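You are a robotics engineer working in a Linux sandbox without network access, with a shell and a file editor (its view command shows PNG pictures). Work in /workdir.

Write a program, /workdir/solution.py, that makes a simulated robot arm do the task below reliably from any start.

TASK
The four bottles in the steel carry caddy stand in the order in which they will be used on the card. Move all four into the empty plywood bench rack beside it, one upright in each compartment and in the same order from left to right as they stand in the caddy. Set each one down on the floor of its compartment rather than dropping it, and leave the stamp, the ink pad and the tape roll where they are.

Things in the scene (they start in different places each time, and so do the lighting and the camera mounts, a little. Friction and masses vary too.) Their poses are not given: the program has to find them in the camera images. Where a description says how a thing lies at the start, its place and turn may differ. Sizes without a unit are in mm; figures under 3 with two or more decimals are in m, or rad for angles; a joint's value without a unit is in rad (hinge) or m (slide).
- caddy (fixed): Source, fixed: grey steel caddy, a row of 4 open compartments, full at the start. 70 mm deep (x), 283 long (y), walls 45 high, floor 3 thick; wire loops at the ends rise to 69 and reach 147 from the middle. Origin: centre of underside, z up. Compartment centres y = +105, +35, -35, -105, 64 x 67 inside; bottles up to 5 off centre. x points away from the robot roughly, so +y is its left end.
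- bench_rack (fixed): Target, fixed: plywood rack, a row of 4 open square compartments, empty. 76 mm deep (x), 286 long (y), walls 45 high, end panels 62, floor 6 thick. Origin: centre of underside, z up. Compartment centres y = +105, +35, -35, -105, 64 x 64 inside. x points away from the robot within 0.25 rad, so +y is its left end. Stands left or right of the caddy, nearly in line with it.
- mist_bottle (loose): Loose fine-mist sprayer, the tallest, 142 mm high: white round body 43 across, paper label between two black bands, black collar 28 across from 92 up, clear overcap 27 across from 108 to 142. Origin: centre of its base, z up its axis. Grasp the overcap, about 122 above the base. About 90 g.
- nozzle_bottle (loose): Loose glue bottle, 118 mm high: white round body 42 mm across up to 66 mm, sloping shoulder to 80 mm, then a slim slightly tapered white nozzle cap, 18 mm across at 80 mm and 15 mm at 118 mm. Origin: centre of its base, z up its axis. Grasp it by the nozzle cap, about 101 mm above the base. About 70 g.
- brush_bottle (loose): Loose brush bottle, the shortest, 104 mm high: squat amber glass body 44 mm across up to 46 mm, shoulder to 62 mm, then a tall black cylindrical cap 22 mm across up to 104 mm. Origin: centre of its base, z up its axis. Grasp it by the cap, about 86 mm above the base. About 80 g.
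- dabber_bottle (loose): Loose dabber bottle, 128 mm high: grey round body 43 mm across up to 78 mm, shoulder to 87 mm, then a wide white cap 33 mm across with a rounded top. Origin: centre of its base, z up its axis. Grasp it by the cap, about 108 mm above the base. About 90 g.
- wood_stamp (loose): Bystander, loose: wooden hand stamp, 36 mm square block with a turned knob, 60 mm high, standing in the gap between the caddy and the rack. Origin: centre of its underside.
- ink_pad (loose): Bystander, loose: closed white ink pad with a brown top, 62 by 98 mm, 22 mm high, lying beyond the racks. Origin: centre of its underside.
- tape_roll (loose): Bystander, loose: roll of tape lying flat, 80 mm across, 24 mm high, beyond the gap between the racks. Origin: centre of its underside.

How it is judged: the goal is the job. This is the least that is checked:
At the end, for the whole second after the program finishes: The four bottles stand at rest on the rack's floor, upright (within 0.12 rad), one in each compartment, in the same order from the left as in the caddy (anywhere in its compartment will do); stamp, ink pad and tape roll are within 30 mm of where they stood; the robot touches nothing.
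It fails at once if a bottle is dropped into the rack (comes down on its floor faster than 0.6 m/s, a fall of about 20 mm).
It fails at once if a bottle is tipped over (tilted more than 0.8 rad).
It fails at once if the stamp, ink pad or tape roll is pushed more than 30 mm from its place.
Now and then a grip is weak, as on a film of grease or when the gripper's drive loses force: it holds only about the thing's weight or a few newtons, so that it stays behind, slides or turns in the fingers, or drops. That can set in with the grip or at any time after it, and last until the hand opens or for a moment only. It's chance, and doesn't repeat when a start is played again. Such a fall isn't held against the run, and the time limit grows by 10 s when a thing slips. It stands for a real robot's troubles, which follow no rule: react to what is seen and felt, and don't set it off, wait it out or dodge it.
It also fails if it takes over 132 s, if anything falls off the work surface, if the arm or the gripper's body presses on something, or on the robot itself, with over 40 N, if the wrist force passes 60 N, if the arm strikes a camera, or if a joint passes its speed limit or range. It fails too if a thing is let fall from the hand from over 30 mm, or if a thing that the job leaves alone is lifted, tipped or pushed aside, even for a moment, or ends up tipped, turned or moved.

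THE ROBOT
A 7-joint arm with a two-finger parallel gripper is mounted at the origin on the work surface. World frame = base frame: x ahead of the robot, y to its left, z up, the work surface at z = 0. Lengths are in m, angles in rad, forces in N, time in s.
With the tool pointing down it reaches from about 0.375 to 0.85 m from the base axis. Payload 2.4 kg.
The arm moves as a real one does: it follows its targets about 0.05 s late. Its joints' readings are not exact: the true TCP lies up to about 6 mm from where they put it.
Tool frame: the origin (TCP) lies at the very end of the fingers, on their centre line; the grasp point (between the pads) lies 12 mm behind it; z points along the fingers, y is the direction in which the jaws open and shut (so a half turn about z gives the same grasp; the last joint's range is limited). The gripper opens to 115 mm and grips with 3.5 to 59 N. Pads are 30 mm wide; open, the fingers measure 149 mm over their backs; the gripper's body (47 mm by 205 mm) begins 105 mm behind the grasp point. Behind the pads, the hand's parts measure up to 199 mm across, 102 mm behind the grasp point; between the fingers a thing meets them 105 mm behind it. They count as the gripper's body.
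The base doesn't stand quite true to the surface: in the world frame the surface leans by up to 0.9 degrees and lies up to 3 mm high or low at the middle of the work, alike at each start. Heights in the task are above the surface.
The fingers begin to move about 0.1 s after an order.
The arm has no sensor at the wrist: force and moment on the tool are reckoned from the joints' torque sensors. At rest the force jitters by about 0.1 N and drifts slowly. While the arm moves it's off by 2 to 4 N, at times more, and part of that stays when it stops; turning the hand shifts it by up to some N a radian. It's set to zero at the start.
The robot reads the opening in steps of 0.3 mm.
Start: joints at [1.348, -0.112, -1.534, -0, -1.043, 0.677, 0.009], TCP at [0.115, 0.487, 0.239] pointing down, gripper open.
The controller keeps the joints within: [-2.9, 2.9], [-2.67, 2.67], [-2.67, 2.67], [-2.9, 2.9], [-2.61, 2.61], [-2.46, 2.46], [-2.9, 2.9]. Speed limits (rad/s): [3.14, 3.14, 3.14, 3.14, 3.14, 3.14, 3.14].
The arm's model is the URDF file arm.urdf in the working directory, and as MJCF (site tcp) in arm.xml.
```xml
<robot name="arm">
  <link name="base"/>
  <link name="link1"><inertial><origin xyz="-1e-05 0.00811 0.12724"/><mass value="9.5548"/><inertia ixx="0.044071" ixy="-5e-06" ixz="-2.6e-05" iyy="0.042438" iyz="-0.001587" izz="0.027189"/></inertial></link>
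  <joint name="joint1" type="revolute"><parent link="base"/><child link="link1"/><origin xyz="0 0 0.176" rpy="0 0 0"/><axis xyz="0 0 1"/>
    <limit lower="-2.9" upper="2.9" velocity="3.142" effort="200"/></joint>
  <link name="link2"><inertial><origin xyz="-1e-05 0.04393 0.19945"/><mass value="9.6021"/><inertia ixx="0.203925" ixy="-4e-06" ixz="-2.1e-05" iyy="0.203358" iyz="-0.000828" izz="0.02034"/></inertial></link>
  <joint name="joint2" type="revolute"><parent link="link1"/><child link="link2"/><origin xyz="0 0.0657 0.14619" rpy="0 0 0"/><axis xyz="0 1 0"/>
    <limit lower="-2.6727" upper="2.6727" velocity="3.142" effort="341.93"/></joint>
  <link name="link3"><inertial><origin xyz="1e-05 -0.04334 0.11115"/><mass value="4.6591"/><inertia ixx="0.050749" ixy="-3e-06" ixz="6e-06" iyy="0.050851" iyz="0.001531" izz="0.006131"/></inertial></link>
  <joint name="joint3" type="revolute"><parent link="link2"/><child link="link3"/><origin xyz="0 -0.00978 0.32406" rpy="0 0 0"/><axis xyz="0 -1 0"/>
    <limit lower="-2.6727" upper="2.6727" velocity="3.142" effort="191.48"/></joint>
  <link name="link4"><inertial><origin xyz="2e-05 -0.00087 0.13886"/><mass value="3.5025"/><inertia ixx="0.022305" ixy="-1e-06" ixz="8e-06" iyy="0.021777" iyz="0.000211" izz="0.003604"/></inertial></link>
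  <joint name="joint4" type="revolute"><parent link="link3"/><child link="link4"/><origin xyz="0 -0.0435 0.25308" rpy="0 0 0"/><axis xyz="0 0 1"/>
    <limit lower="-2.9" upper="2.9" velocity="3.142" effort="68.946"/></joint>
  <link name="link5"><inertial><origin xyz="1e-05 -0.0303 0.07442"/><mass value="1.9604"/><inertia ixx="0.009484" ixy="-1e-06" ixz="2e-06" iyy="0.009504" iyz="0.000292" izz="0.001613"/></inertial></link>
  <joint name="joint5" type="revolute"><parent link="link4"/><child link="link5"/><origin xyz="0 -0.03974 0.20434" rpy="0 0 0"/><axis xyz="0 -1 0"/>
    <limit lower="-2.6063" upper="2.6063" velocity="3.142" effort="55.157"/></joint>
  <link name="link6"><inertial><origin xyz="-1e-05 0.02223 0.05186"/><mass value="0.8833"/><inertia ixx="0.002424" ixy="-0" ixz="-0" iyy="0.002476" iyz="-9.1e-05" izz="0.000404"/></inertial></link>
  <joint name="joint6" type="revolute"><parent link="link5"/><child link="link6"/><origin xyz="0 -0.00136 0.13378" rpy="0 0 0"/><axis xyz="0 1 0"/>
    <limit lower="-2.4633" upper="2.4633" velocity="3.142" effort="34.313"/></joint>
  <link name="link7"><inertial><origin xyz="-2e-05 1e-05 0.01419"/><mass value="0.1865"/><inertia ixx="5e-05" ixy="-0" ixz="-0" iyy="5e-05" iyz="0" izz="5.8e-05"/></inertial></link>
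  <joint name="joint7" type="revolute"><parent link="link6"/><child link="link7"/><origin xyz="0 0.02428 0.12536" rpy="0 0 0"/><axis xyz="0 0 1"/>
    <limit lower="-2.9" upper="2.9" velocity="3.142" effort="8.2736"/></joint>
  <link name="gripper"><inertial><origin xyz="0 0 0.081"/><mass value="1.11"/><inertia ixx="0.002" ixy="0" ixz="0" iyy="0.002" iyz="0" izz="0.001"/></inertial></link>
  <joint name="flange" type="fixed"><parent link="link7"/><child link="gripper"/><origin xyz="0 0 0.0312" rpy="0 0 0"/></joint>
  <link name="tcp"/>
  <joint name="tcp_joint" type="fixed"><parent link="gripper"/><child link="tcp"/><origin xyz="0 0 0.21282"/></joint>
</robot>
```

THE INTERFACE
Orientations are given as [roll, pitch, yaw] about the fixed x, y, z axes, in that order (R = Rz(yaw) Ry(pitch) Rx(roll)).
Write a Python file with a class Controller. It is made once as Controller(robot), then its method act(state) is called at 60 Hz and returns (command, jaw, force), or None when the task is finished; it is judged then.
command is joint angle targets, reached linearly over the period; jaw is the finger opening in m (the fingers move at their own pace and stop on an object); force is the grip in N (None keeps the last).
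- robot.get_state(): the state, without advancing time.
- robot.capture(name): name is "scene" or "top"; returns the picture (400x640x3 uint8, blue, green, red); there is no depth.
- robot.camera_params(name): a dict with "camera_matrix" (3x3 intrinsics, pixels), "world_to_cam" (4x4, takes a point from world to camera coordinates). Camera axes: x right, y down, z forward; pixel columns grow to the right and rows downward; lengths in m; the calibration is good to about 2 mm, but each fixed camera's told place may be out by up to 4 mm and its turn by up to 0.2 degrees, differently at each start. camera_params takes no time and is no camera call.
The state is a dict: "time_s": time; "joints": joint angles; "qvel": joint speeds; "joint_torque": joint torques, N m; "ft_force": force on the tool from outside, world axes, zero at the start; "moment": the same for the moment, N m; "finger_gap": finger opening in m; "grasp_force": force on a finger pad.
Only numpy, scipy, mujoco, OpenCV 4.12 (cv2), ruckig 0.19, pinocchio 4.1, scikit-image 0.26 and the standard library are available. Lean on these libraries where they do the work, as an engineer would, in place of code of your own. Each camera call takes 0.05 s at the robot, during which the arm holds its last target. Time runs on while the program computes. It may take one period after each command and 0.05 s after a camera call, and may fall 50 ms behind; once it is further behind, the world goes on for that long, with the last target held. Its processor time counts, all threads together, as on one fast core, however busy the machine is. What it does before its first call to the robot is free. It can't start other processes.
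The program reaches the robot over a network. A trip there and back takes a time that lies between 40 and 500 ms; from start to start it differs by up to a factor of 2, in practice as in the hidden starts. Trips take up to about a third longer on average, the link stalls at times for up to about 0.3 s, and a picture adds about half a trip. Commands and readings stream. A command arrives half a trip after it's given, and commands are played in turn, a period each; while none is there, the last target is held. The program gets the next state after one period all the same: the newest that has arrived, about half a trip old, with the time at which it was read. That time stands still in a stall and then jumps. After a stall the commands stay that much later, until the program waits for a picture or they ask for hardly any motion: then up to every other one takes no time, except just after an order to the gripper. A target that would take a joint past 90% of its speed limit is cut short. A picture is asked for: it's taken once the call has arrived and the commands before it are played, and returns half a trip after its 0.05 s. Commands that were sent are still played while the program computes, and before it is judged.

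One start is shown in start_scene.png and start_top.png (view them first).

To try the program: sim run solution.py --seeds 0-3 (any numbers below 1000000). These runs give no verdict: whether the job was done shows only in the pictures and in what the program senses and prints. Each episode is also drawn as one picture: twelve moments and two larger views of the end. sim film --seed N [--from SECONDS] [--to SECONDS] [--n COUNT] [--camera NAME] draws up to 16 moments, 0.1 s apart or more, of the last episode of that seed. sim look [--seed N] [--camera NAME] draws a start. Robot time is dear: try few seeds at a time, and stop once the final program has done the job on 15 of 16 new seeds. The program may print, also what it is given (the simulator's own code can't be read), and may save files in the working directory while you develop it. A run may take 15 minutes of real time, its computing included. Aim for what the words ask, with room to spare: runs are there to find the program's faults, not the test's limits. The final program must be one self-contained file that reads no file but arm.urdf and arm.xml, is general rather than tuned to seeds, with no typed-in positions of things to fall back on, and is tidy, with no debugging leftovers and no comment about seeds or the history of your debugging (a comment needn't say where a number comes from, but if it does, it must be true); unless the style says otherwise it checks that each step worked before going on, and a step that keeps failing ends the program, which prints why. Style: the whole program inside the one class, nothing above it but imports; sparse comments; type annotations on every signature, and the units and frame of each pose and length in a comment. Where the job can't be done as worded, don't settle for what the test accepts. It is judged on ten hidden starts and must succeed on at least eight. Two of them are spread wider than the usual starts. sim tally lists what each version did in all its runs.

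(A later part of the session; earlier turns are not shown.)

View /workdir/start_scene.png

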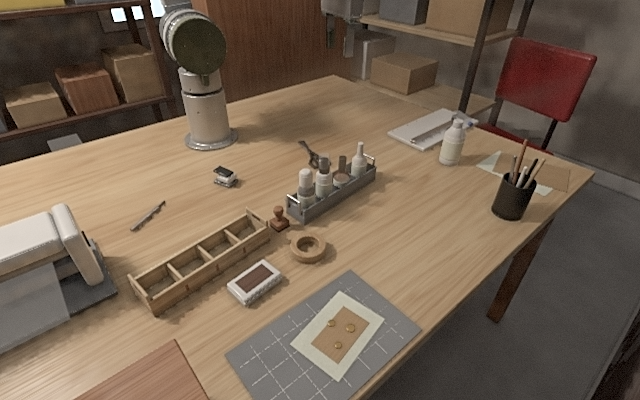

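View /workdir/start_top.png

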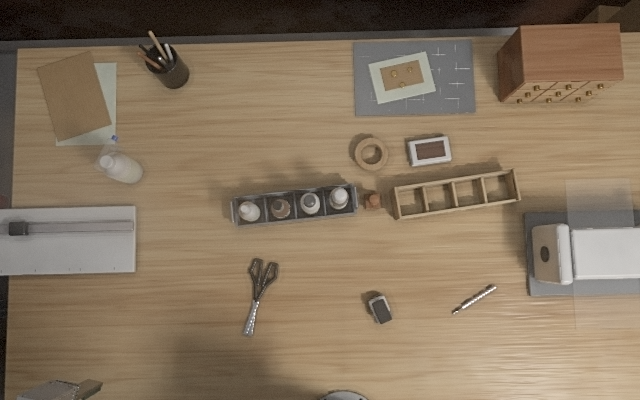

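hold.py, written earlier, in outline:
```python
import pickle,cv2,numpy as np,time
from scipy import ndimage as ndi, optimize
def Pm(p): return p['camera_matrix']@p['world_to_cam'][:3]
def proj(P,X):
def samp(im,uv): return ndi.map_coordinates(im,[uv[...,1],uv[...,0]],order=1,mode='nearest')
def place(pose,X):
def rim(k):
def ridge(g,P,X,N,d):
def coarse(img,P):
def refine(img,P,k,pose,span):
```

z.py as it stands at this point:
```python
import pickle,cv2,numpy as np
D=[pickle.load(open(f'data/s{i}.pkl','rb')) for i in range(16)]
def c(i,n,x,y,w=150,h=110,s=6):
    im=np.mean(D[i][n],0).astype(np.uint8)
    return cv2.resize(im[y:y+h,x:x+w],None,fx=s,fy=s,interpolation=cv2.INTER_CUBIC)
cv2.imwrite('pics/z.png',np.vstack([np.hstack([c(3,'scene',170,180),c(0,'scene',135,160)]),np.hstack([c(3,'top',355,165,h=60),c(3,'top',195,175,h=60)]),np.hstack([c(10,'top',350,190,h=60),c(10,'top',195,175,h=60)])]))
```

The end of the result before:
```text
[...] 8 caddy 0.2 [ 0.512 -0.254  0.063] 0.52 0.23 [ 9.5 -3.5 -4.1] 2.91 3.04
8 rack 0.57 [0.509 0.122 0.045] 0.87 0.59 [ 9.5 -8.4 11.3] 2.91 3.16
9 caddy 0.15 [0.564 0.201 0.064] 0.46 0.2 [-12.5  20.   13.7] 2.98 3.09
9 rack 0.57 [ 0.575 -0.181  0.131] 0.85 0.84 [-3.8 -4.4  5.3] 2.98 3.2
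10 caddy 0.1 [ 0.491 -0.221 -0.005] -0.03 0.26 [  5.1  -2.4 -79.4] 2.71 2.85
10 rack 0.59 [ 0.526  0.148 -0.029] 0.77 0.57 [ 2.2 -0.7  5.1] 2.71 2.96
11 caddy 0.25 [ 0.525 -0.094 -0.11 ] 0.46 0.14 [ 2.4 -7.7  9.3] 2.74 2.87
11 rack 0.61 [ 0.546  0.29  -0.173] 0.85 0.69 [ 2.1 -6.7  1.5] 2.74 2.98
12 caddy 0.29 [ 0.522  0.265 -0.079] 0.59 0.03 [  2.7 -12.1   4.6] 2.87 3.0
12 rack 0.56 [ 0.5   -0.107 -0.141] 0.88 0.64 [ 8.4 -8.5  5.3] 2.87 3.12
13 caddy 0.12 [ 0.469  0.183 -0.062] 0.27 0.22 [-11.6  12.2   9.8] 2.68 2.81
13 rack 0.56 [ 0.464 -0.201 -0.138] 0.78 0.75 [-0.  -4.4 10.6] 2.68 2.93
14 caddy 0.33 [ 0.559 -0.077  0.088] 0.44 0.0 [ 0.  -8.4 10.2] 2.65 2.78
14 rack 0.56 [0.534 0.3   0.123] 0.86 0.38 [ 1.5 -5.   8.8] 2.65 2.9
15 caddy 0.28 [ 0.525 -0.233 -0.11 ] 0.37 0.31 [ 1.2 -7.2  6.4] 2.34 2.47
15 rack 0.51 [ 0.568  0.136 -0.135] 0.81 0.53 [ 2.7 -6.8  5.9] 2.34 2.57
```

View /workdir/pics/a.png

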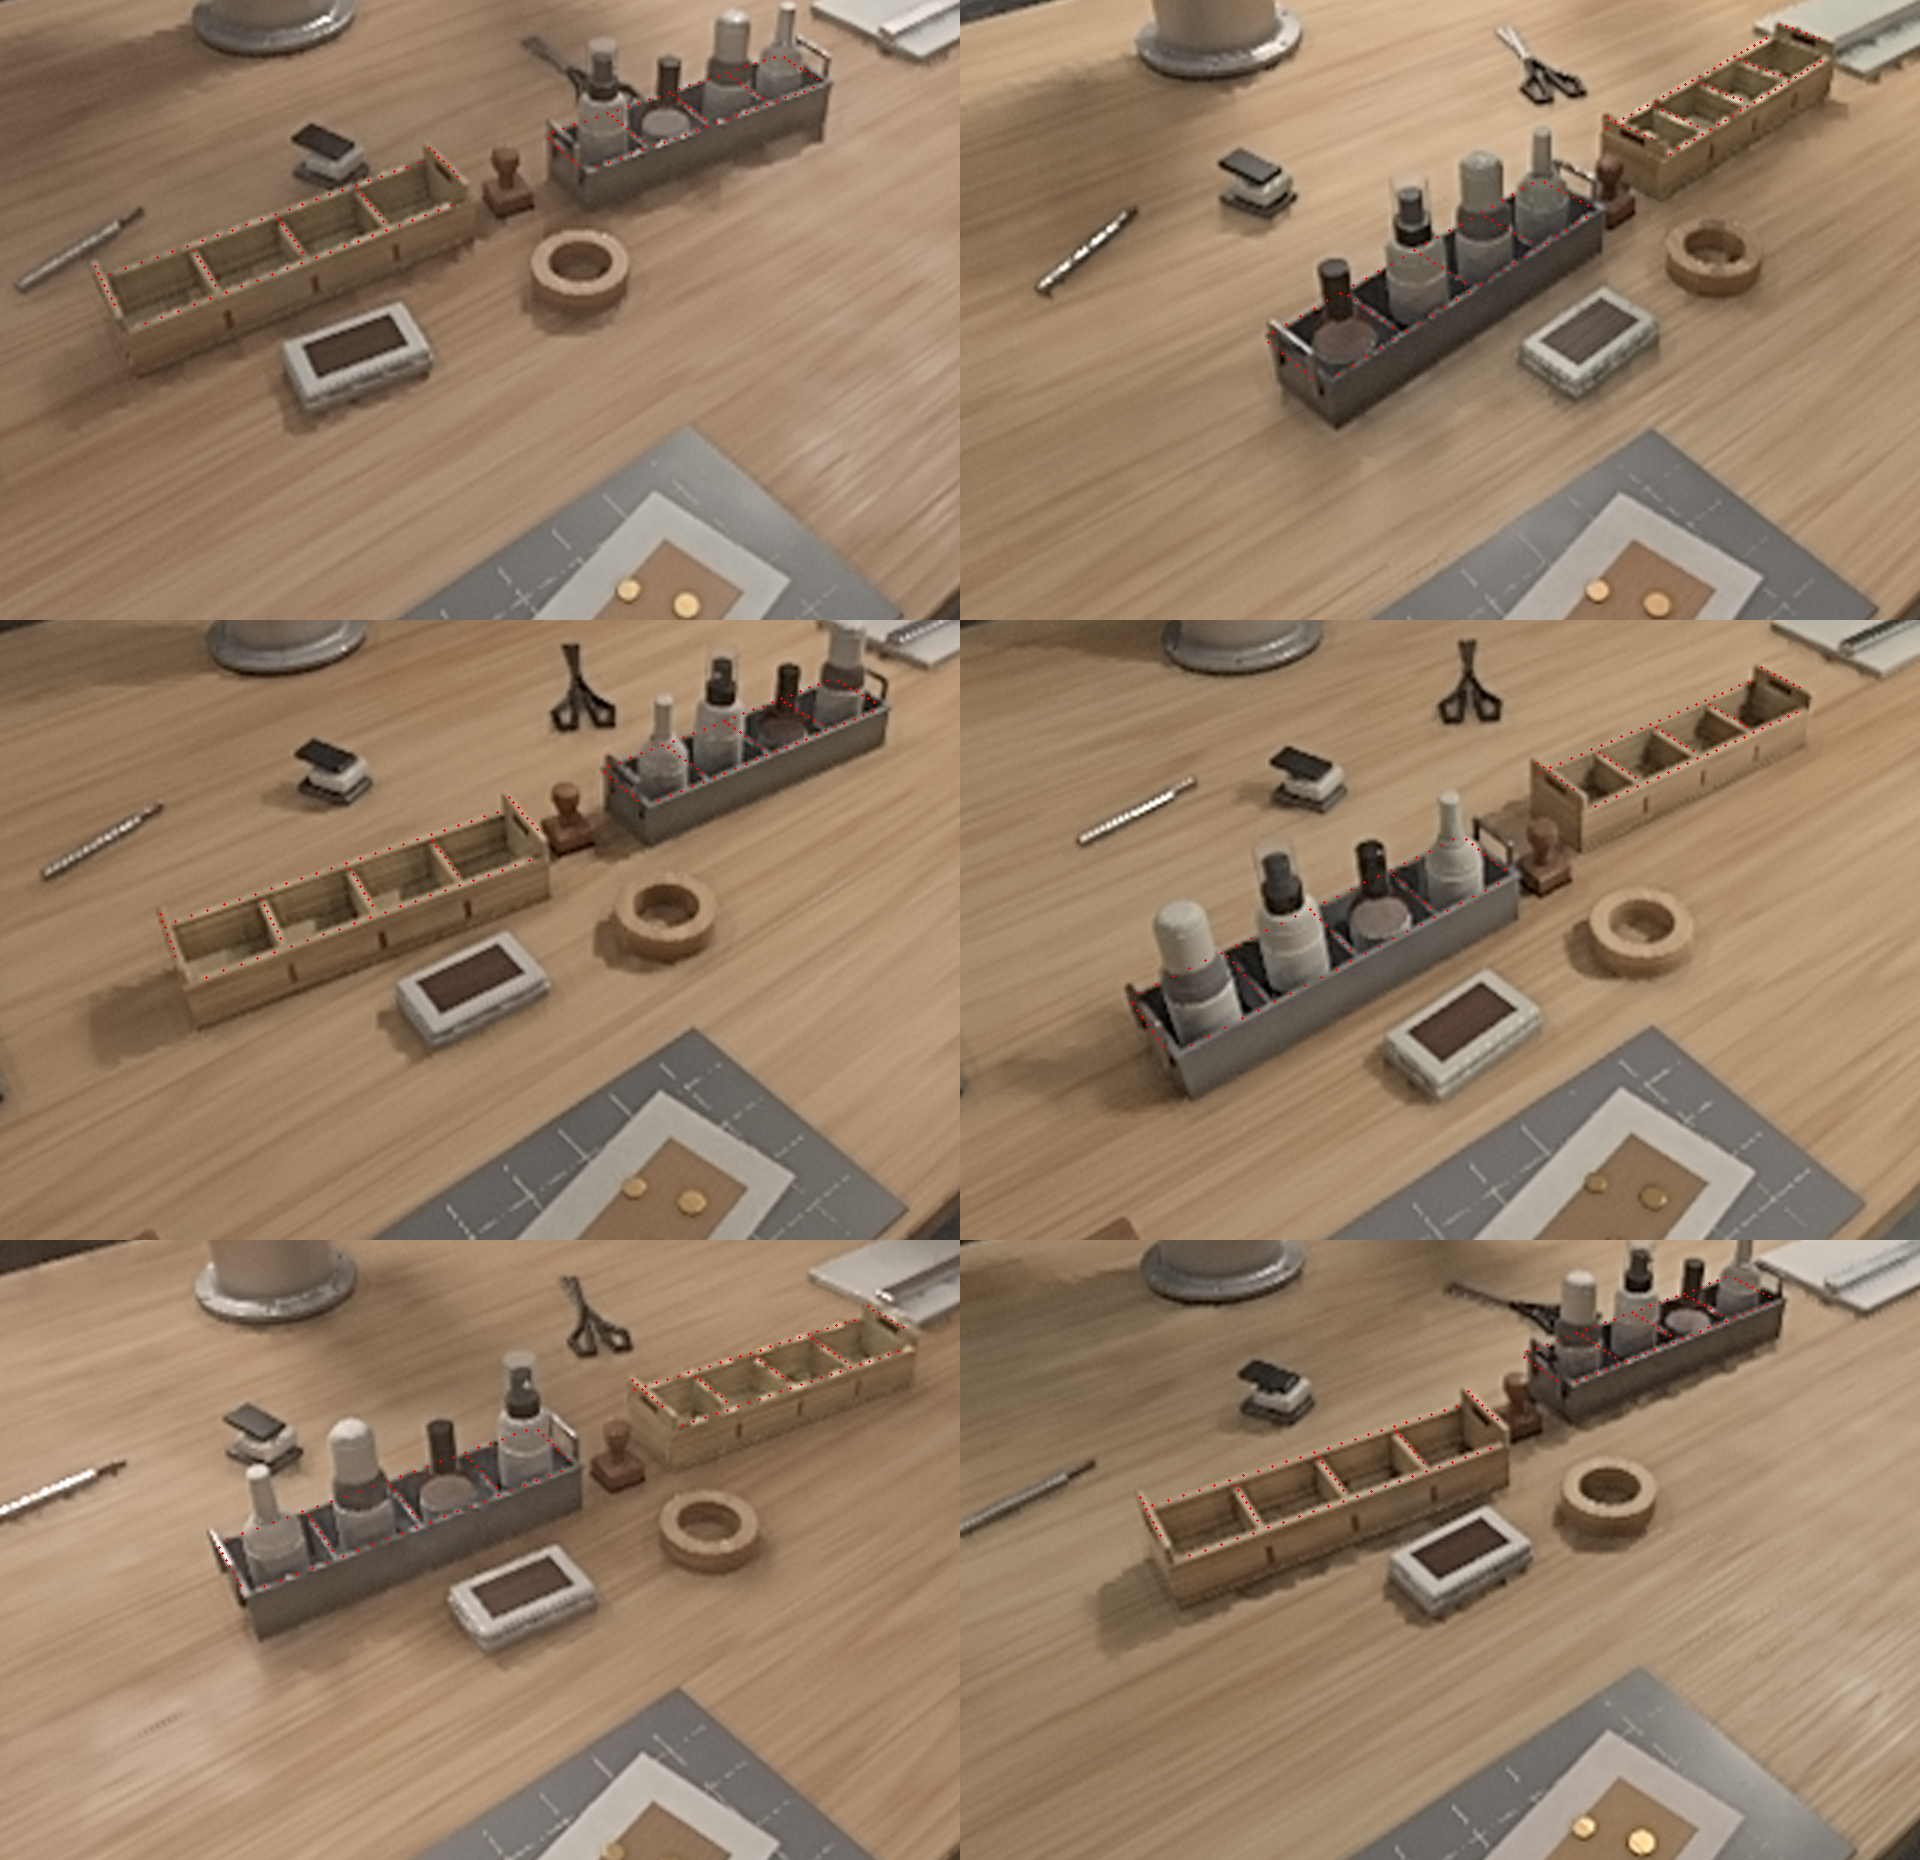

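```bash
cd /workdir; cat > z.py <<'E'
from hold import *
res=pickle.load(open('data/hold.pkl','rb'))
rows=[]
for i in (0,1,6,10,13,14):
    row=[]
    for n in ('scene','top'):
        im=np.mean(D[i][n],0).astype(np.float32);P=Pm(D[i][n+'_p'])
        f=np.log(im+8)
        G=np.stack(np.meshgrid(np.linspace(.3,.75,20),np.linspace(-.4,.4,30),[0]),-1).reshape(-1,3)
        uv=proj(P,G);ref=np.array([np.median(samp(f[...,c],uv)) for c in range(3)]);f=f-ref
        print(i,n,np.exp(ref).round())
        u,v=proj(P,np.array([*res[i]['caddy']['top'][:2],.06])).astype(int)
        for a in (f.mean(2)/3+.6,(f[...,2]-f[...,0])+.75):
            a=cv2.applyColorMap((np.clip(a[v-48:v+48,u-75:u+75],0,1)*255).astype(np.uint8),cv2.COLORMAP_TURBO)
            row.append(cv2.resize(a,None,fx=3,fy=3,interpolation=0))
    rows.append(np.hstack(row))
cv2.imwrite('pics/z.png',np.vstack(rows))
E
python z.py
```

View /workdir/pics/z.png

```text
0 scene [107. 128. 154.]
0 top [119. 148. 178.]
1 scene [111. 140. 167.]
1 top [117. 150. 174.]
6 scene [113. 140. 169.]
6 top [108. 133. 157.]
10 scene [106. 132. 158.]
10 top [ 94. 122. 148.]
13 scene [112. 143. 169.]
13 top [110. 138. 162.]
14 scene [106. 136. 163.]
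14 top [106. 131. 154.]
```

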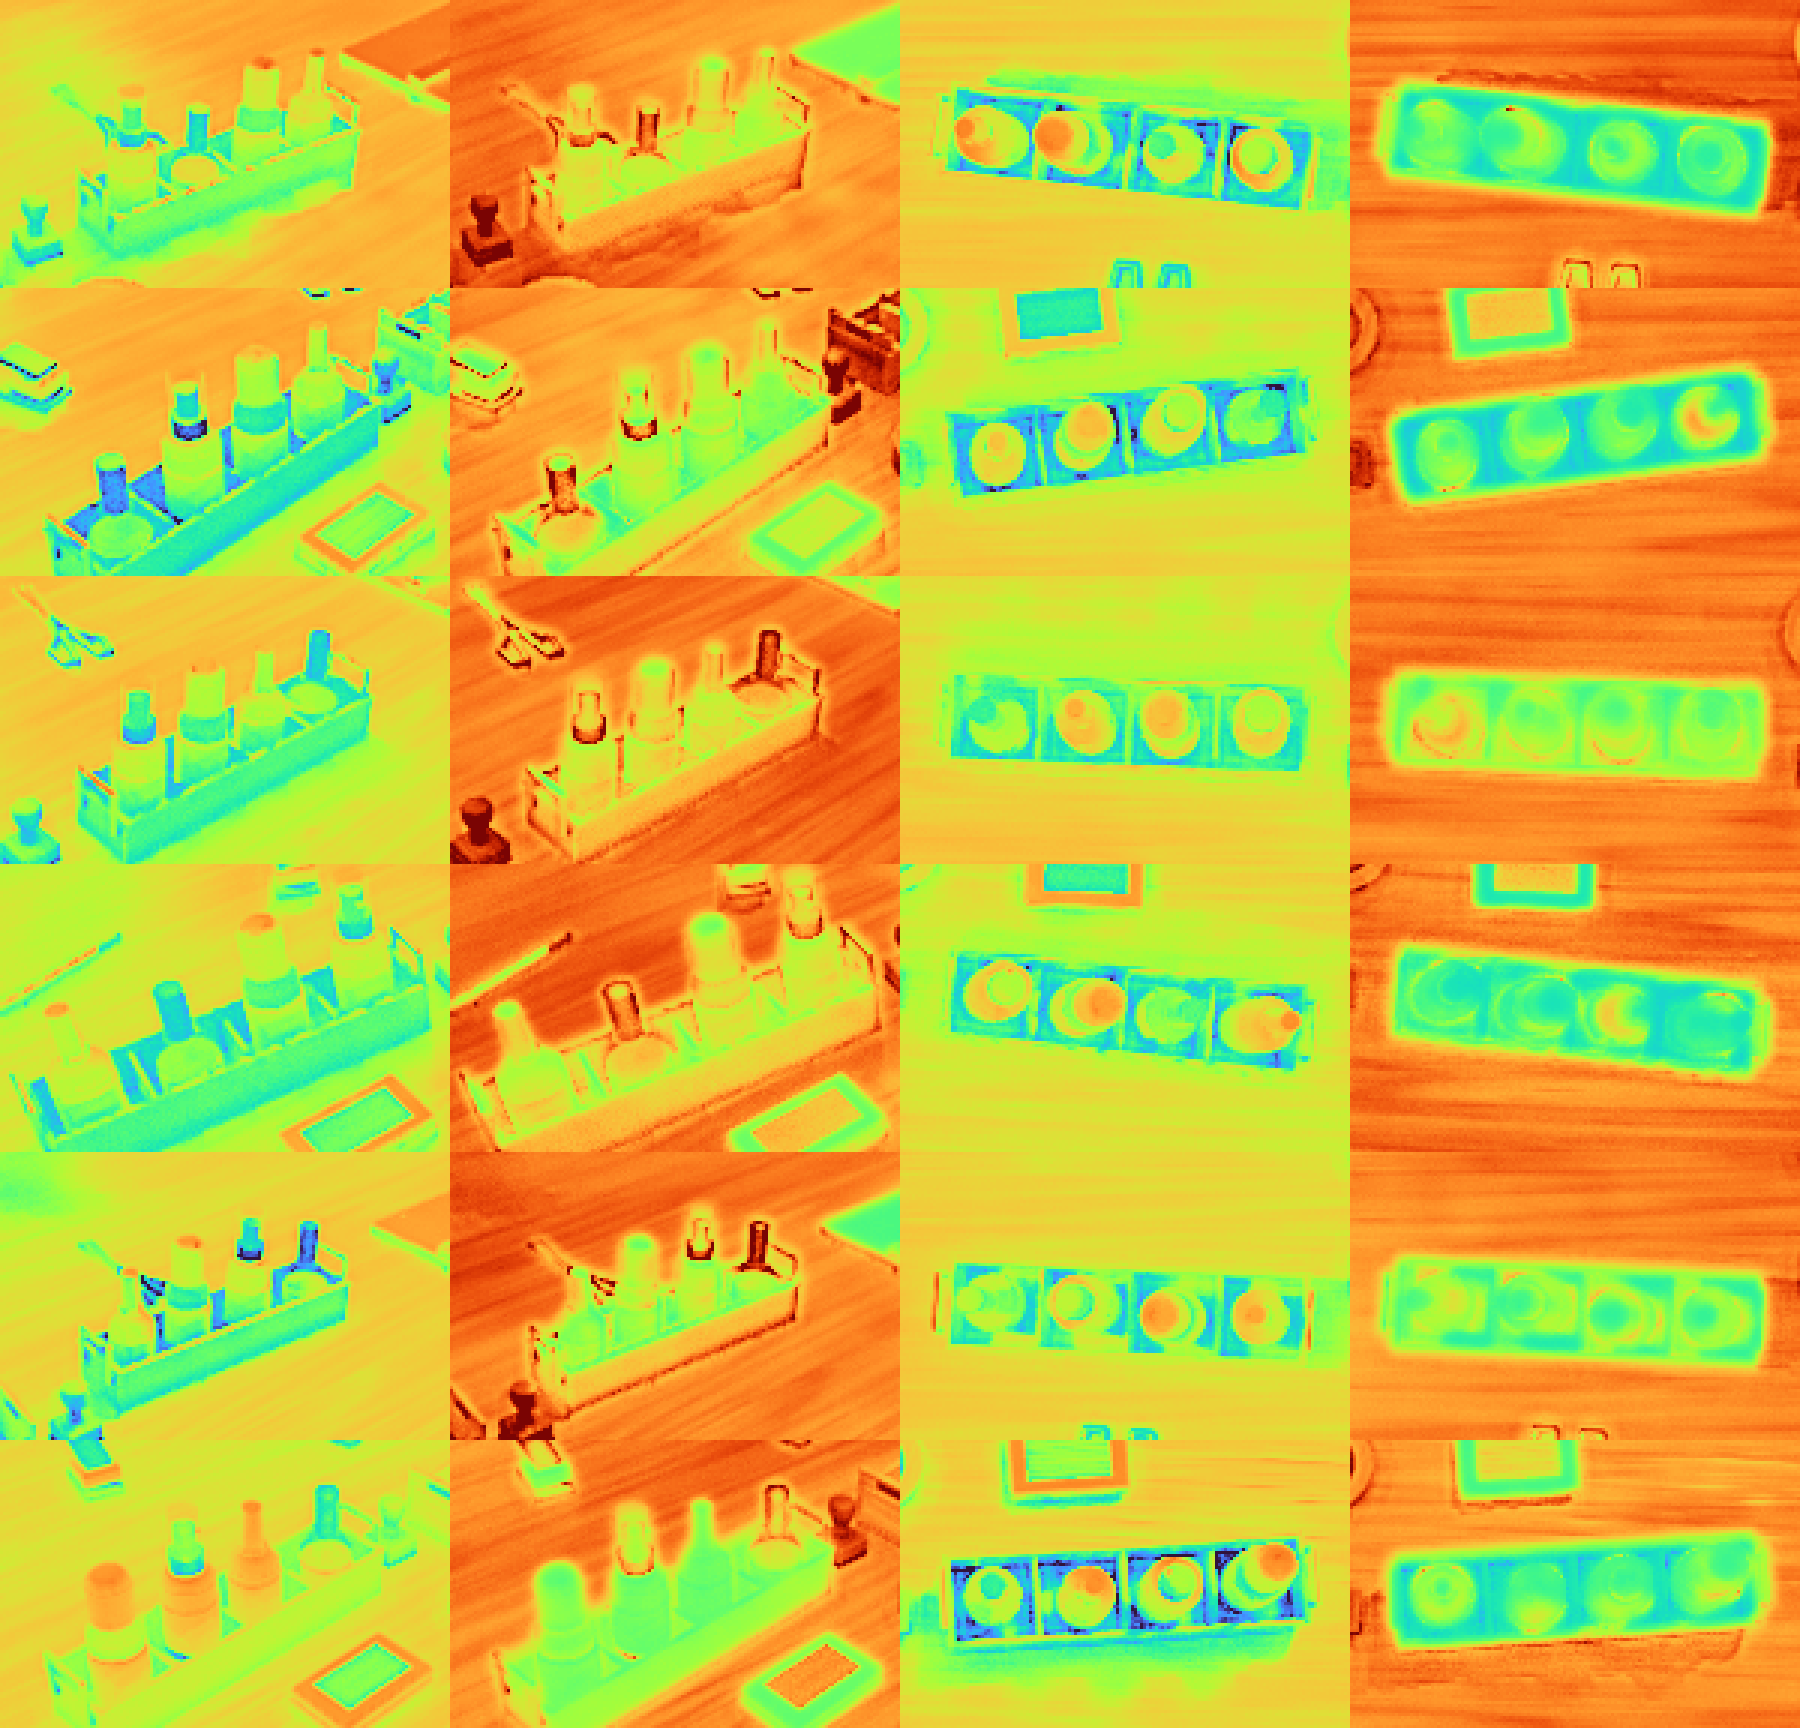

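```bash
cd /workdir; cat > bot.py <<'E'
from hold import *
import itertools
def feats(im,P):
    G=np.stack(np.meshgrid(np.linspace(.3,.75,20),np.linspace(-.4,.4,30),[0]),-1).reshape(-1,3)
    uv=proj(P,G)
    Y=np.log(cv2.cvtColor(im,cv2.COLOR_BGR2GRAY)+8);C=im[...,2]-im[...,0]
    Y-=np.median(samp(Y,uv));C/=np.median(samp(C,uv))
    Ys=cv2.GaussianBlur(Y,(0,0),.6)
    gx=cv2.Sobel(Ys,-1,1,0,scale=1/8);gy=cv2.Sobel(Ys,-1,0,1,scale=1/8)
    m=gx*gx+gy*gy+.04**2
    F=np.dstack([(gx*gx-gy*gy)/m,2*gx*gy/m,np.tanh((Y+.55)/.3),np.clip((.75-C)/.25,-1,1)])
    return Y,C,F.astype(np.float32)
def outline(P,pose):
    X=np.array(list(itertools.product((-.035,.035),(-.1415,.1415),(0,.045))))
    h=cv2.convexHull(proj(P,place(pose,X)).astype(np.float32),returnPoints=False)[:,0]
    A,B=X[h],X[np.roll(h,-1)];pts=[];tg=[]
    for a,b in zip(A,B):
        for t in np.linspace(.1,.9,20 if np.linalg.norm(a-b)>.05 else 3): pts.append(a+t*(b-a));tg.append((b-a)/np.linalg.norm(b-a))
    return np.array(pts),np.array(tg)
def caddy(Y,C,P,pose,span):
    X,T=outline(P,pose)
    def f(p):
        c=proj(P,place(p,X));t=proj(P,place(p,X+.001*T))-c
        n=t[:,::-1]*[1,-1];n/=np.linalg.norm(n,axis=1,keepdims=True)
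        return -(samp(C,c+2*n)-samp(C,c-2*n)).mean()
    c=[pose+[a,b,w] for a in np.arange(-span,span+1e-6,.004) for b in np.arange(-span,span+1e-6,.004) for w in(-.08,-.04,0,.04,.08)]
    p=min(c,key=f)
    r=optimize.minimize(f,p,method='Nelder-Mead',options=dict(initial_simplex=np.vstack([p,p+np.diag([.001,.001,.01])]),xatol=1e-4,fatol=1e-4))
    return r.x,-r.fun
W,G_,K,A=1,2,3,4
B={'mist':[(0,21.5,84,21.5,W),(84,21.5,92,14,W),(92,14,108,14,K),(108,13,116,13,G_),(116,8.5,132,8.5,G_)],
'nozzle':[(0,21,66,21,W),(66,21,74,16.5,W),(74,16.5,80,9,W),(80,9,118,7.5,W)],
'brush':[(0,22,46,22,A),(46,22,55,18,A),(55,18,62,11,A),(62,11,104,11,K)],
'dabber':[(0,21.5,60,21.5,W),(60,21.5,78,21.5,G_),(78,21.5,87,16.5,G_),(87,16.5,121,16.5,W),(121,16.5,128,11,W)]}
def walls(pose):
    q=[[(s*.033,-.14),(s*.033,.14)] for s in(-1,1)]+[[(-.035,y),(.035,y)] for y in(-.14,-.07,0,.07,.14)]
    return [place(pose,np.array([[*a,0],[*b,0],[*b,.047],[*a,.047]])) for a,b in q]
def template(name,base,axis,P,eye,occ):
    S=3;e1=np.cross(axis,[.3,.5,.1]);e1/=np.linalg.norm(e1);e2=np.cross(axis,e1)
    t=np.linspace(0,2*np.pi,24,endpoint=False);ring=np.outer(np.cos(t),e1)+np.outer(np.sin(t),e2)
    polys=[(proj(P,np.vstack([base+(axis*z0+ring*r0)/1000,base+(axis*z1+ring*r1)/1000])),l) for z0,r0,z1,r1,l in B[name]]
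    if (eye-base)@axis<0.07: polys=polys[::-1]
    al=np.vstack([p for p,l in polys]);lo=np.floor(al.min(0))-4;hi=np.ceil(al.max(0))+5;w,h=(hi-lo).astype(int)
    def px(p): return cv2.convexHull(np.round(((p-lo+.5)*S-.5)*16).astype(np.int32))
    lab=np.zeros((h*S,w*S),np.uint8)
    for p,l in polys: cv2.fillConvexPoly(lab,px(p),l,shift=4)
    vis=np.ones_like(lab)
    for q in occ:
        n=np.cross(q[1]-q[0],q[2]-q[1])
        if (n@(eye-q[0]))*(n@(base+.03*axis-q[0]))<0: cv2.fillConvexPoly(vis,px(proj(P,q)),0,shift=4)
    dn=lambda m:cv2.resize(m.astype(np.float32),(w,h),interpolation=cv2.INTER_AREA)
    vis=dn(vis);M=np.dstack([dn(lab==l) for l in range(5)]);Ms=cv2.GaussianBlur(M,(0,0),.5)
    gx=cv2.Sobel(Ms,-1,1,0);gy=cv2.Sobel(Ms,-1,0,1)
    T=np.dstack([(gx*gx-gy*gy).sum(2),(2*gx*gy).sum(2)])*vis[...,None];T/=np.linalg.norm(T,axis=2).sum()+1e-6
    Mv=M*vis[...,None];area=Mv.sum((0,1))
    br=np.array([0,1,0,-1,0])/np.sqrt(area+10);br/=(abs(br)*area).sum()+1e-6
    ne=np.array([0,1,1,0,0])/(area[1:].sum()+1)
    return np.dstack([T,.3*Mv@br,.15*Mv@ne]).astype(np.float32),lo,lab
def match(name,base,axis,offs,F,P,eye,occ):
    T,lo,_=template(name,base,axis,P,eye,occ);c=base+.06*axis
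    sh=proj(P,c+offs)-proj(P,c);a=np.floor(sh.min(0))-1;b=np.ceil(sh.max(0))+1
    x,y=(lo+a).astype(int);w,h=(b-a).astype(int)+T.shape[1::-1]
    R=cv2.matchTemplate(F[y:y+h,x:x+w],T,cv2.TM_CCORR)
    return ndi.map_coordinates(R,(sh-a).T[::-1],order=3,mode='nearest')
if __name__=='__main__':
  res=pickle.load(open('data/hold.pkl','rb'));V=[]
  for i,d in enumerate(D):
    im={n:np.mean(d[n],0).astype(np.float32) for n in('top','scene')};P={n:Pm(d[n+'_p']) for n in im}
    f={n:feats(im[n],P[n]) for n in im};eye={n:np.linalg.inv(d[n+'_p']['world_to_cam'])[:3,3] for n in im}
    r=res[i];p,s=caddy(*f['top'][:2],P['top'],r['caddy']['top'],.008);dr=r['rack']['scene']-r['rack']['top']
    p2,s2=caddy(*f['scene'][:2],P['scene'],p+dr,.012)
    print(i,(1000*(p-r['caddy']['top'])).round(1),round(s,2),round(s2,2),(1000*(p2-p)).round(1),(1000*dr).round(1))
    po=dict(top=p,scene=p2);g=np.arange(-8,8.1,.5)/1000;offs=np.stack(np.meshgrid(g,g,[0]),-1).reshape(-1,3);t=time.time()
    Sc={n:np.array([[match(b,place(po[n],np.array([0,y,.003])),np.array([0,0,1.]),offs,f[n][2],P[n],eye[n],walls(po[n])) for b in B] for y in(.105,.035,-.035,-.105)]) for n in im}
    Sc['both']=Sc['top']+Sc['scene'];t=time.time()-t
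    for n in Sc:
        m=Sc[n].max(2);pr=sorted(itertools.permutations(range(4)),key=lambda q:-m[range(4),q].sum())
        print('   ',n.ljust(5),pr[0],m[range(4),pr[0]].round(2),'margin',round(m[range(4),pr[0]].sum()-m[range(4),pr[1]].sum(),2),(offs[Sc[n][range(4),pr[0]].argmax(1)][:,:2]*1000).round(1).tolist())
    row=[]
    for n in im:
        v=cv2.resize(im[n].astype(np.uint8),None,fx=3,fy=3,interpolation=cv2.INTER_CUBIC)
        for k,y in enumerate((.105,.035,-.035,-.105)):
            b=list(B)[pr[0][k]];T,lo,lab=template(b,place(po[n],np.array([0,y,.003]))+offs[Sc[n][k,pr[0][k]].argmax()],np.array([0,0,1.]),P[n],eye[n],[])
            e=(lab!=np.roll(lab,1,0))|(lab!=np.roll(lab,1,1));x,y=(lo*3).astype(int);v[y:y+lab.shape[0],x:x+lab.shape[1]][e]=(0,0,255)
        for u in proj(P[n],place(po[n],outline(P[n],po[n])[0])): cv2.circle(v,tuple(int(a) for a in np.round(u*3+1)),1,(0,255,0),-1)
        u,w=(proj(P[n],np.array([*p[:2],.06]))*3).astype(int);row.append(v[w-150:w+150,u-225:u+225])
    V.append(np.hstack(row))
  print(t)
  cv2.imwrite('pics/a.png',np.vstack([np.hstack([V[a],V[b]]) for a,b in((0,1),(3,6),(8,10),(13,14))]))
E
python bot.py
```

View /workdir/pics/a.png

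```text
0 [1.6 0.4 0.8] 0.53 0.24 [-10.4   5.3  -5.2] [-6.9 -3.8  3.9]
    top   (1, 3, 2, 0) [1.27 1.12 0.6  1.11] margin 0.22 [[-3.5, 3.5], [-1.0, 6.5], [4.0, 6.5], [1.0, 1.0]]
    scene (1, 3, 2, 0) [0.92 0.88 0.66 0.72] margin 0.56 [[2.5, -7.0], [-2.0, 4.0], [2.0, -2.5], [3.5, -3.0]]
    both  (1, 3, 2, 0) [2.09 1.95 1.08 1.76] margin 0.83 [[-4.0, 2.0], [-1.5, 5.5], [-0.5, 1.5], [0.5, 0.0]]
1 [ 5.1  1.7 16.8] 0.48 0.31 [  5.5 -11.4   4.5] [  5.7 -14.1  16.8]
    top   (1, 3, 0, 2) [1.32 1.18 1.03 0.64] margin 0.16 [[-4.0, -3.5], [1.0, -3.0], [3.0, -3.5], [4.0, -3.0]]
    scene (1, 3, 0, 2) [0.86 0.86 0.89 0.61] margin 0.58 [[4.5, -8.0], [3.5, -2.0], [6.0, -2.0], [3.0, 0.0]]
    both  (1, 3, 0, 2) [2.06 1.99 1.81 1.2 ] margin 0.82 [[-2.5, -3.0], [2.0, -2.0], [5.0, -2.5], [3.0, -0.5]]
2 [0.8 0.1 1.5] 0.51 0.32 [-6.5  3.7 -3.8] [-1.4 -3.   9.5]
    top   (3, 2, 0, 1) [1.03 0.6  1.06 1.27] margin 0.39 [[0.0, 7.0], [4.5, 5.0], [-4.0, 0.0], [1.5, 2.0]]
    scene (3, 2, 0, 1) [0.69 0.66 0.88 0.73] margin 0.5 [[-0.5, 1.0], [4.0, -6.0], [-2.5, -5.0], [3.5, -1.5]]
    both  (3, 2, 0, 1) [1.62 1.09 1.86 1.95] margin 1.1 [[-1.5, 5.5], [0.0, 0.0], [-5.0, -1.5], [1.5, 1.5]]
3 [ 0.8 -2.1 -0.8] 0.49 0.32 [0.6 1.9 9.1] [ 1.8 -3.5 13.2]
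    top   (1, 2, 0, 3) [1.28 0.82 1.06 1.14] margin 0.38 [[2.5, -1.5], [2.0, -2.0], [0.5, -2.5], [2.5, -4.5]]
    scene (1, 2, 0, 3) [0.87 0.87 1.01 0.89] margin 0.65 [[6.5, -4.5], [1.0, -1.0], [2.5, -2.0], [1.5, -2.5]]
    both  (1, 2, 0, 3) [2.09 1.68 2.03 1.97] margin 1.25 [[2.5, -2.0], [1.5, -1.5], [1.0, -2.0], [2.5, -3.5]]
4 [ 1.7  0.  -1.5] 0.54 0.32 [-1.8  1.   1.8] [-4.   1.3 11.4]
    top   (0, 2, 3, 1) [1.01 0.58 1.07 1.27] margin 0.1 [[1.0, -1.5], [1.5, -3.0], [-4.0, -2.0], [-0.5, -3.5]]
    scene (0, 2, 3, 1) [0.82 0.69 0.95 0.92] margin 0.54 [[3.5, -1.0], [0.0, -2.0], [-1.0, -2.0], [3.0, -5.0]]
    both  (0, 2, 3, 1) [1.79 1.26 2.   2.15] margin 0.78 [[1.5, -0.5], [1.0, -2.5], [-3.5, -1.5], [0.0, -4.0]]
5 [1.6 0.6 1.5] 0.51 0.27 [ 5.1 -2.3 23.5] [ 4.  -5.9  7.6]
    top   (1, 2, 0, 3) [1.16 0.53 1.12 1.23] margin 0.24 [[-2.5, 4.5], [5.0, 3.0], [-4.5, 3.0], [-1.5, -0.5]]
    scene (1, 2, 0, 3) [0.84 0.68 0.84 0.75] margin 0.6 [[1.5, -6.5], [3.5, -8.0], [-6.0, -2.0], [-8.0, -0.5]]
    both  (1, 2, 0, 3) [1.83 1.11 1.77 1.8 ] margin 0.69 [[-4.0, 2.5], [0.5, -4.5], [-6.0, 0.5], [-3.0, -1.5]]
6 [ 2.8 -1.4  4.4] 0.42 0.32 [  0.2   5.8 -15.6] [ 5.4 -0.5 11.6]
    top   (2, 1, 3, 0) [0.52 1.29 1.17 1.09] margin 0.19 [[-4.0, -1.0], [-1.0, 0.0], [-1.5, 4.0], [1.0, 2.5]]
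    scene (2, 1, 3, 0) [0.73 0.73 0.79 0.86] margin 0.55 [[-3.0, -5.5], [3.0, -8.0], [-2.5, 3.0], [6.0, -3.5]]
    both  (2, 1, 3, 0) [1.21 1.83 1.95 1.77] margin 0.72 [[-4.5, -2.5], [-2.0, -1.5], [-2.0, 3.5], [1.5, 1.0]]
7 [ 0.1 -0.9  0.9] 0.54 0.31 [ 2.   1.8 -1.8] [4.7 0.3 3.9]
    top   (0, 3, 1, 2) [1.16 1.2  1.22 0.65] margin 0.29 [[-3.0, -0.5], [0.0, -1.5], [-0.5, 0.0], [-3.0, 1.5]]
    scene (0, 3, 1, 2) [1.02 0.99 0.99 0.78] margin 0.65 [[-1.5, -1.5], [-2.5, -0.5], [-1.5, -1.0], [-1.0, 0.0]]
    both  (0, 3, 1, 2) [2.17 2.19 2.2  1.4 ] margin 1.08 [[-3.0, -0.5], [-0.5, -1.5], [-0.5, -1.0], [-2.5, 0.5]]
8 [ 1.9 -2.2  5.8] 0.45 0.29 [ 8.5  1.2 -1.5] [ 9.5 -8.4 11.3]
    top   (1, 3, 0, 2) [1.23 1.07 0.84 0.7 ] margin 0.31 [[-3.5, -1.0], [-3.5, -1.5], [-1.5, 0.5], [-2.5, -2.0]]
    scene (1, 3, 0, 2) [0.84 0.73 0.82 0.72] margin 0.52 [[-2.5, -3.5], [0.0, -3.0], [1.5, -0.5], [0.0, -3.0]]
    both  (1, 3, 0, 2) [1.99 1.79 1.61 1.38] margin 1.0 [[-3.5, -2.0], [-3.0, -2.0], [-1.5, 0.0], [-2.0, -2.5]]
9 [ 2.9  0.4 -1.8] 0.5 0.25 [-10.3   4.8 -21.2] [-3.8 -4.4  5.3]
    top   (2, 0, 1, 3) [0.59 0.95 1.28 1.15] margin 0.22 [[4.5, 8.0], [1.5, 6.0], [-5.0, 0.5], [0.5, -0.5]]
    scene (2, 0, 1, 3) [0.53 0.8  0.91 0.78] margin 0.55 [[-4.0, 2.5], [2.5, -3.0], [0.5, -8.0], [2.5, -3.0]]
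    both  (2, 0, 1, 3) [0.88 1.57 2.13 1.92] margin 0.78 [[-4.0, 2.5], [-1.0, 2.0], [-6.0, -0.5], [0.5, -0.5]]
10 [  3.1  -2.6 -84.8] 0.46 0.27 [ 3.7  1.  13.4] [ 2.2 -0.7  5.1]
    top   (0, 3, 2, 1) [1.11 1.24 0.48 1.28] margin 0.23 [[1.5, -2.5], [-2.5, -2.5], [1.5, -2.5], [-0.5, -1.5]]
    scene (0, 3, 2, 1) [0.82 0.86 0.75 0.88] margin 0.44 [[4.5, -2.0], [-0.5, -1.5], [2.5, -2.5], [-0.5, -0.5]]
    both  (0, 3, 2, 1) [1.86 2.06 1.23 2.15] margin 0.77 [[2.0, -1.5], [-2.0, -1.5], [2.0, -2.5], [-0.5, -1.0]]
11 [ 2.6  0.4 -4.2] 0.51 0.39 [ 3.  -3.3  8.3] [ 2.1 -6.7  1.5]
    top   (3, 0, 2, 1) [1.17 1.09 0.59 1.13] margin 0.16 [[-3.5, -1.5], [-1.0, -4.5], [-4.5, -1.5], [1.0, -2.5]]
    scene (3, 0, 2, 1) [0.84 0.84 0.72 0.84] margin 0.53 [[-2.0, -0.5], [1.0, -5.0], [-4.0, -1.0], [2.5, -2.5]]
    both  (3, 0, 2, 1) [1.98 1.91 1.31 1.96] margin 0.98 [[-3.0, -0.5], [-0.5, -4.5], [-4.0, -1.5], [1.0, -2.0]]
12 [ 0.4  2.4 -3.4] 0.47 0.23 [ 4.8 -5.9 -0.5] [ 8.4 -8.5  5.3]
    top   (0, 3, 1, 2) [0.98 1.12 1.23 0.62] margin 0.14 [[2.5, 3.5], [3.5, 1.5], [-2.5, 2.5], [-2.5, -2.5]]
    scene (0, 3, 1, 2) [0.73 0.86 1.05 0.62] margin 0.42 [[4.5, -3.0], [1.5, 1.5], [-0.5, -2.0], [0.5, -7.5]]
    both  (0, 3, 1, 2) [1.61 1.97 2.22 1.17] margin 1.0 [[2.0, 2.5], [3.0, 1.0], [-2.5, 2.0], [-2.5, -3.5]]
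13 [-8.8 -0.5  4.6] 0.46 0.31 [ -1.5   0.6 -23.5] [-0.  -4.4 10.6]
    top   (2, 0, 3, 1) [0.26 0.96 1.12 1.27] margin 0.26 [[3.0, 7.5], [4.0, -0.5], [-3.0, 1.5], [0.5, 3.0]]
    scene (2, 0, 3, 1) [0.81 0.89 0.78 0.81] margin 0.52 [[3.0, -3.0], [4.5, -7.5], [-4.0, -2.5], [3.0, -0.5]]
    both  (2, 0, 3, 1) [1.01 1.67 1.8  2.05] margin 0.87 [[2.0, -2.0], [2.5, -3.5], [-4.0, 0.0], [0.5, 2.5]]
14 [ 0.7  1.2 -5.5] 0.44 0.31 [-0.2 -3.5  5.9] [ 1.5 -5.   8.8]
    top   (2, 1, 0, 3) [0.68 1.28 1.04 1.08] margin 0.22 [[3.5, -2.5], [-4.5, -6.5], [-4.5, -0.5], [2.0, -1.0]]
    scene (2, 1, 0, 3) [0.72 1.11 0.94 0.98] margin 0.48 [[3.0, -1.5], [-1.5, -5.5], [-2.0, 0.0], [3.0, 1.5]]
    both  (2, 1, 0, 3) [1.39 2.3  1.92 1.96] margin 0.74 [[3.5, -2.0], [-4.0, -5.5], [-3.5, 0.0], [2.0, 0.5]]
15 [ 0.7 -2.2 -4.5] 0.38 0.45 [ 2.2 -3.  19.4] [ 2.7 -6.8  5.9]
    top   (1, 2, 0, 3) [1.1  0.4  0.84 0.86] margin 0.15 [[1.0, 0.0], [1.5, -1.5], [1.0, -2.5], [-2.0, -1.5]]
    scene (1, 2, 0, 3) [0.93 0.71 0.97 1.03] margin 0.57 [[5.0, -2.0], [3.5, -2.5], [4.0, -3.0], [-2.0, -1.0]]
    both  (1, 2, 0, 3) [1.98 1.09 1.76 1.89] margin 0.89 [[1.5, 0.0], [2.5, -2.0], [1.5, -2.5], [-2.0, -1.0]]
0.11251688003540039
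```

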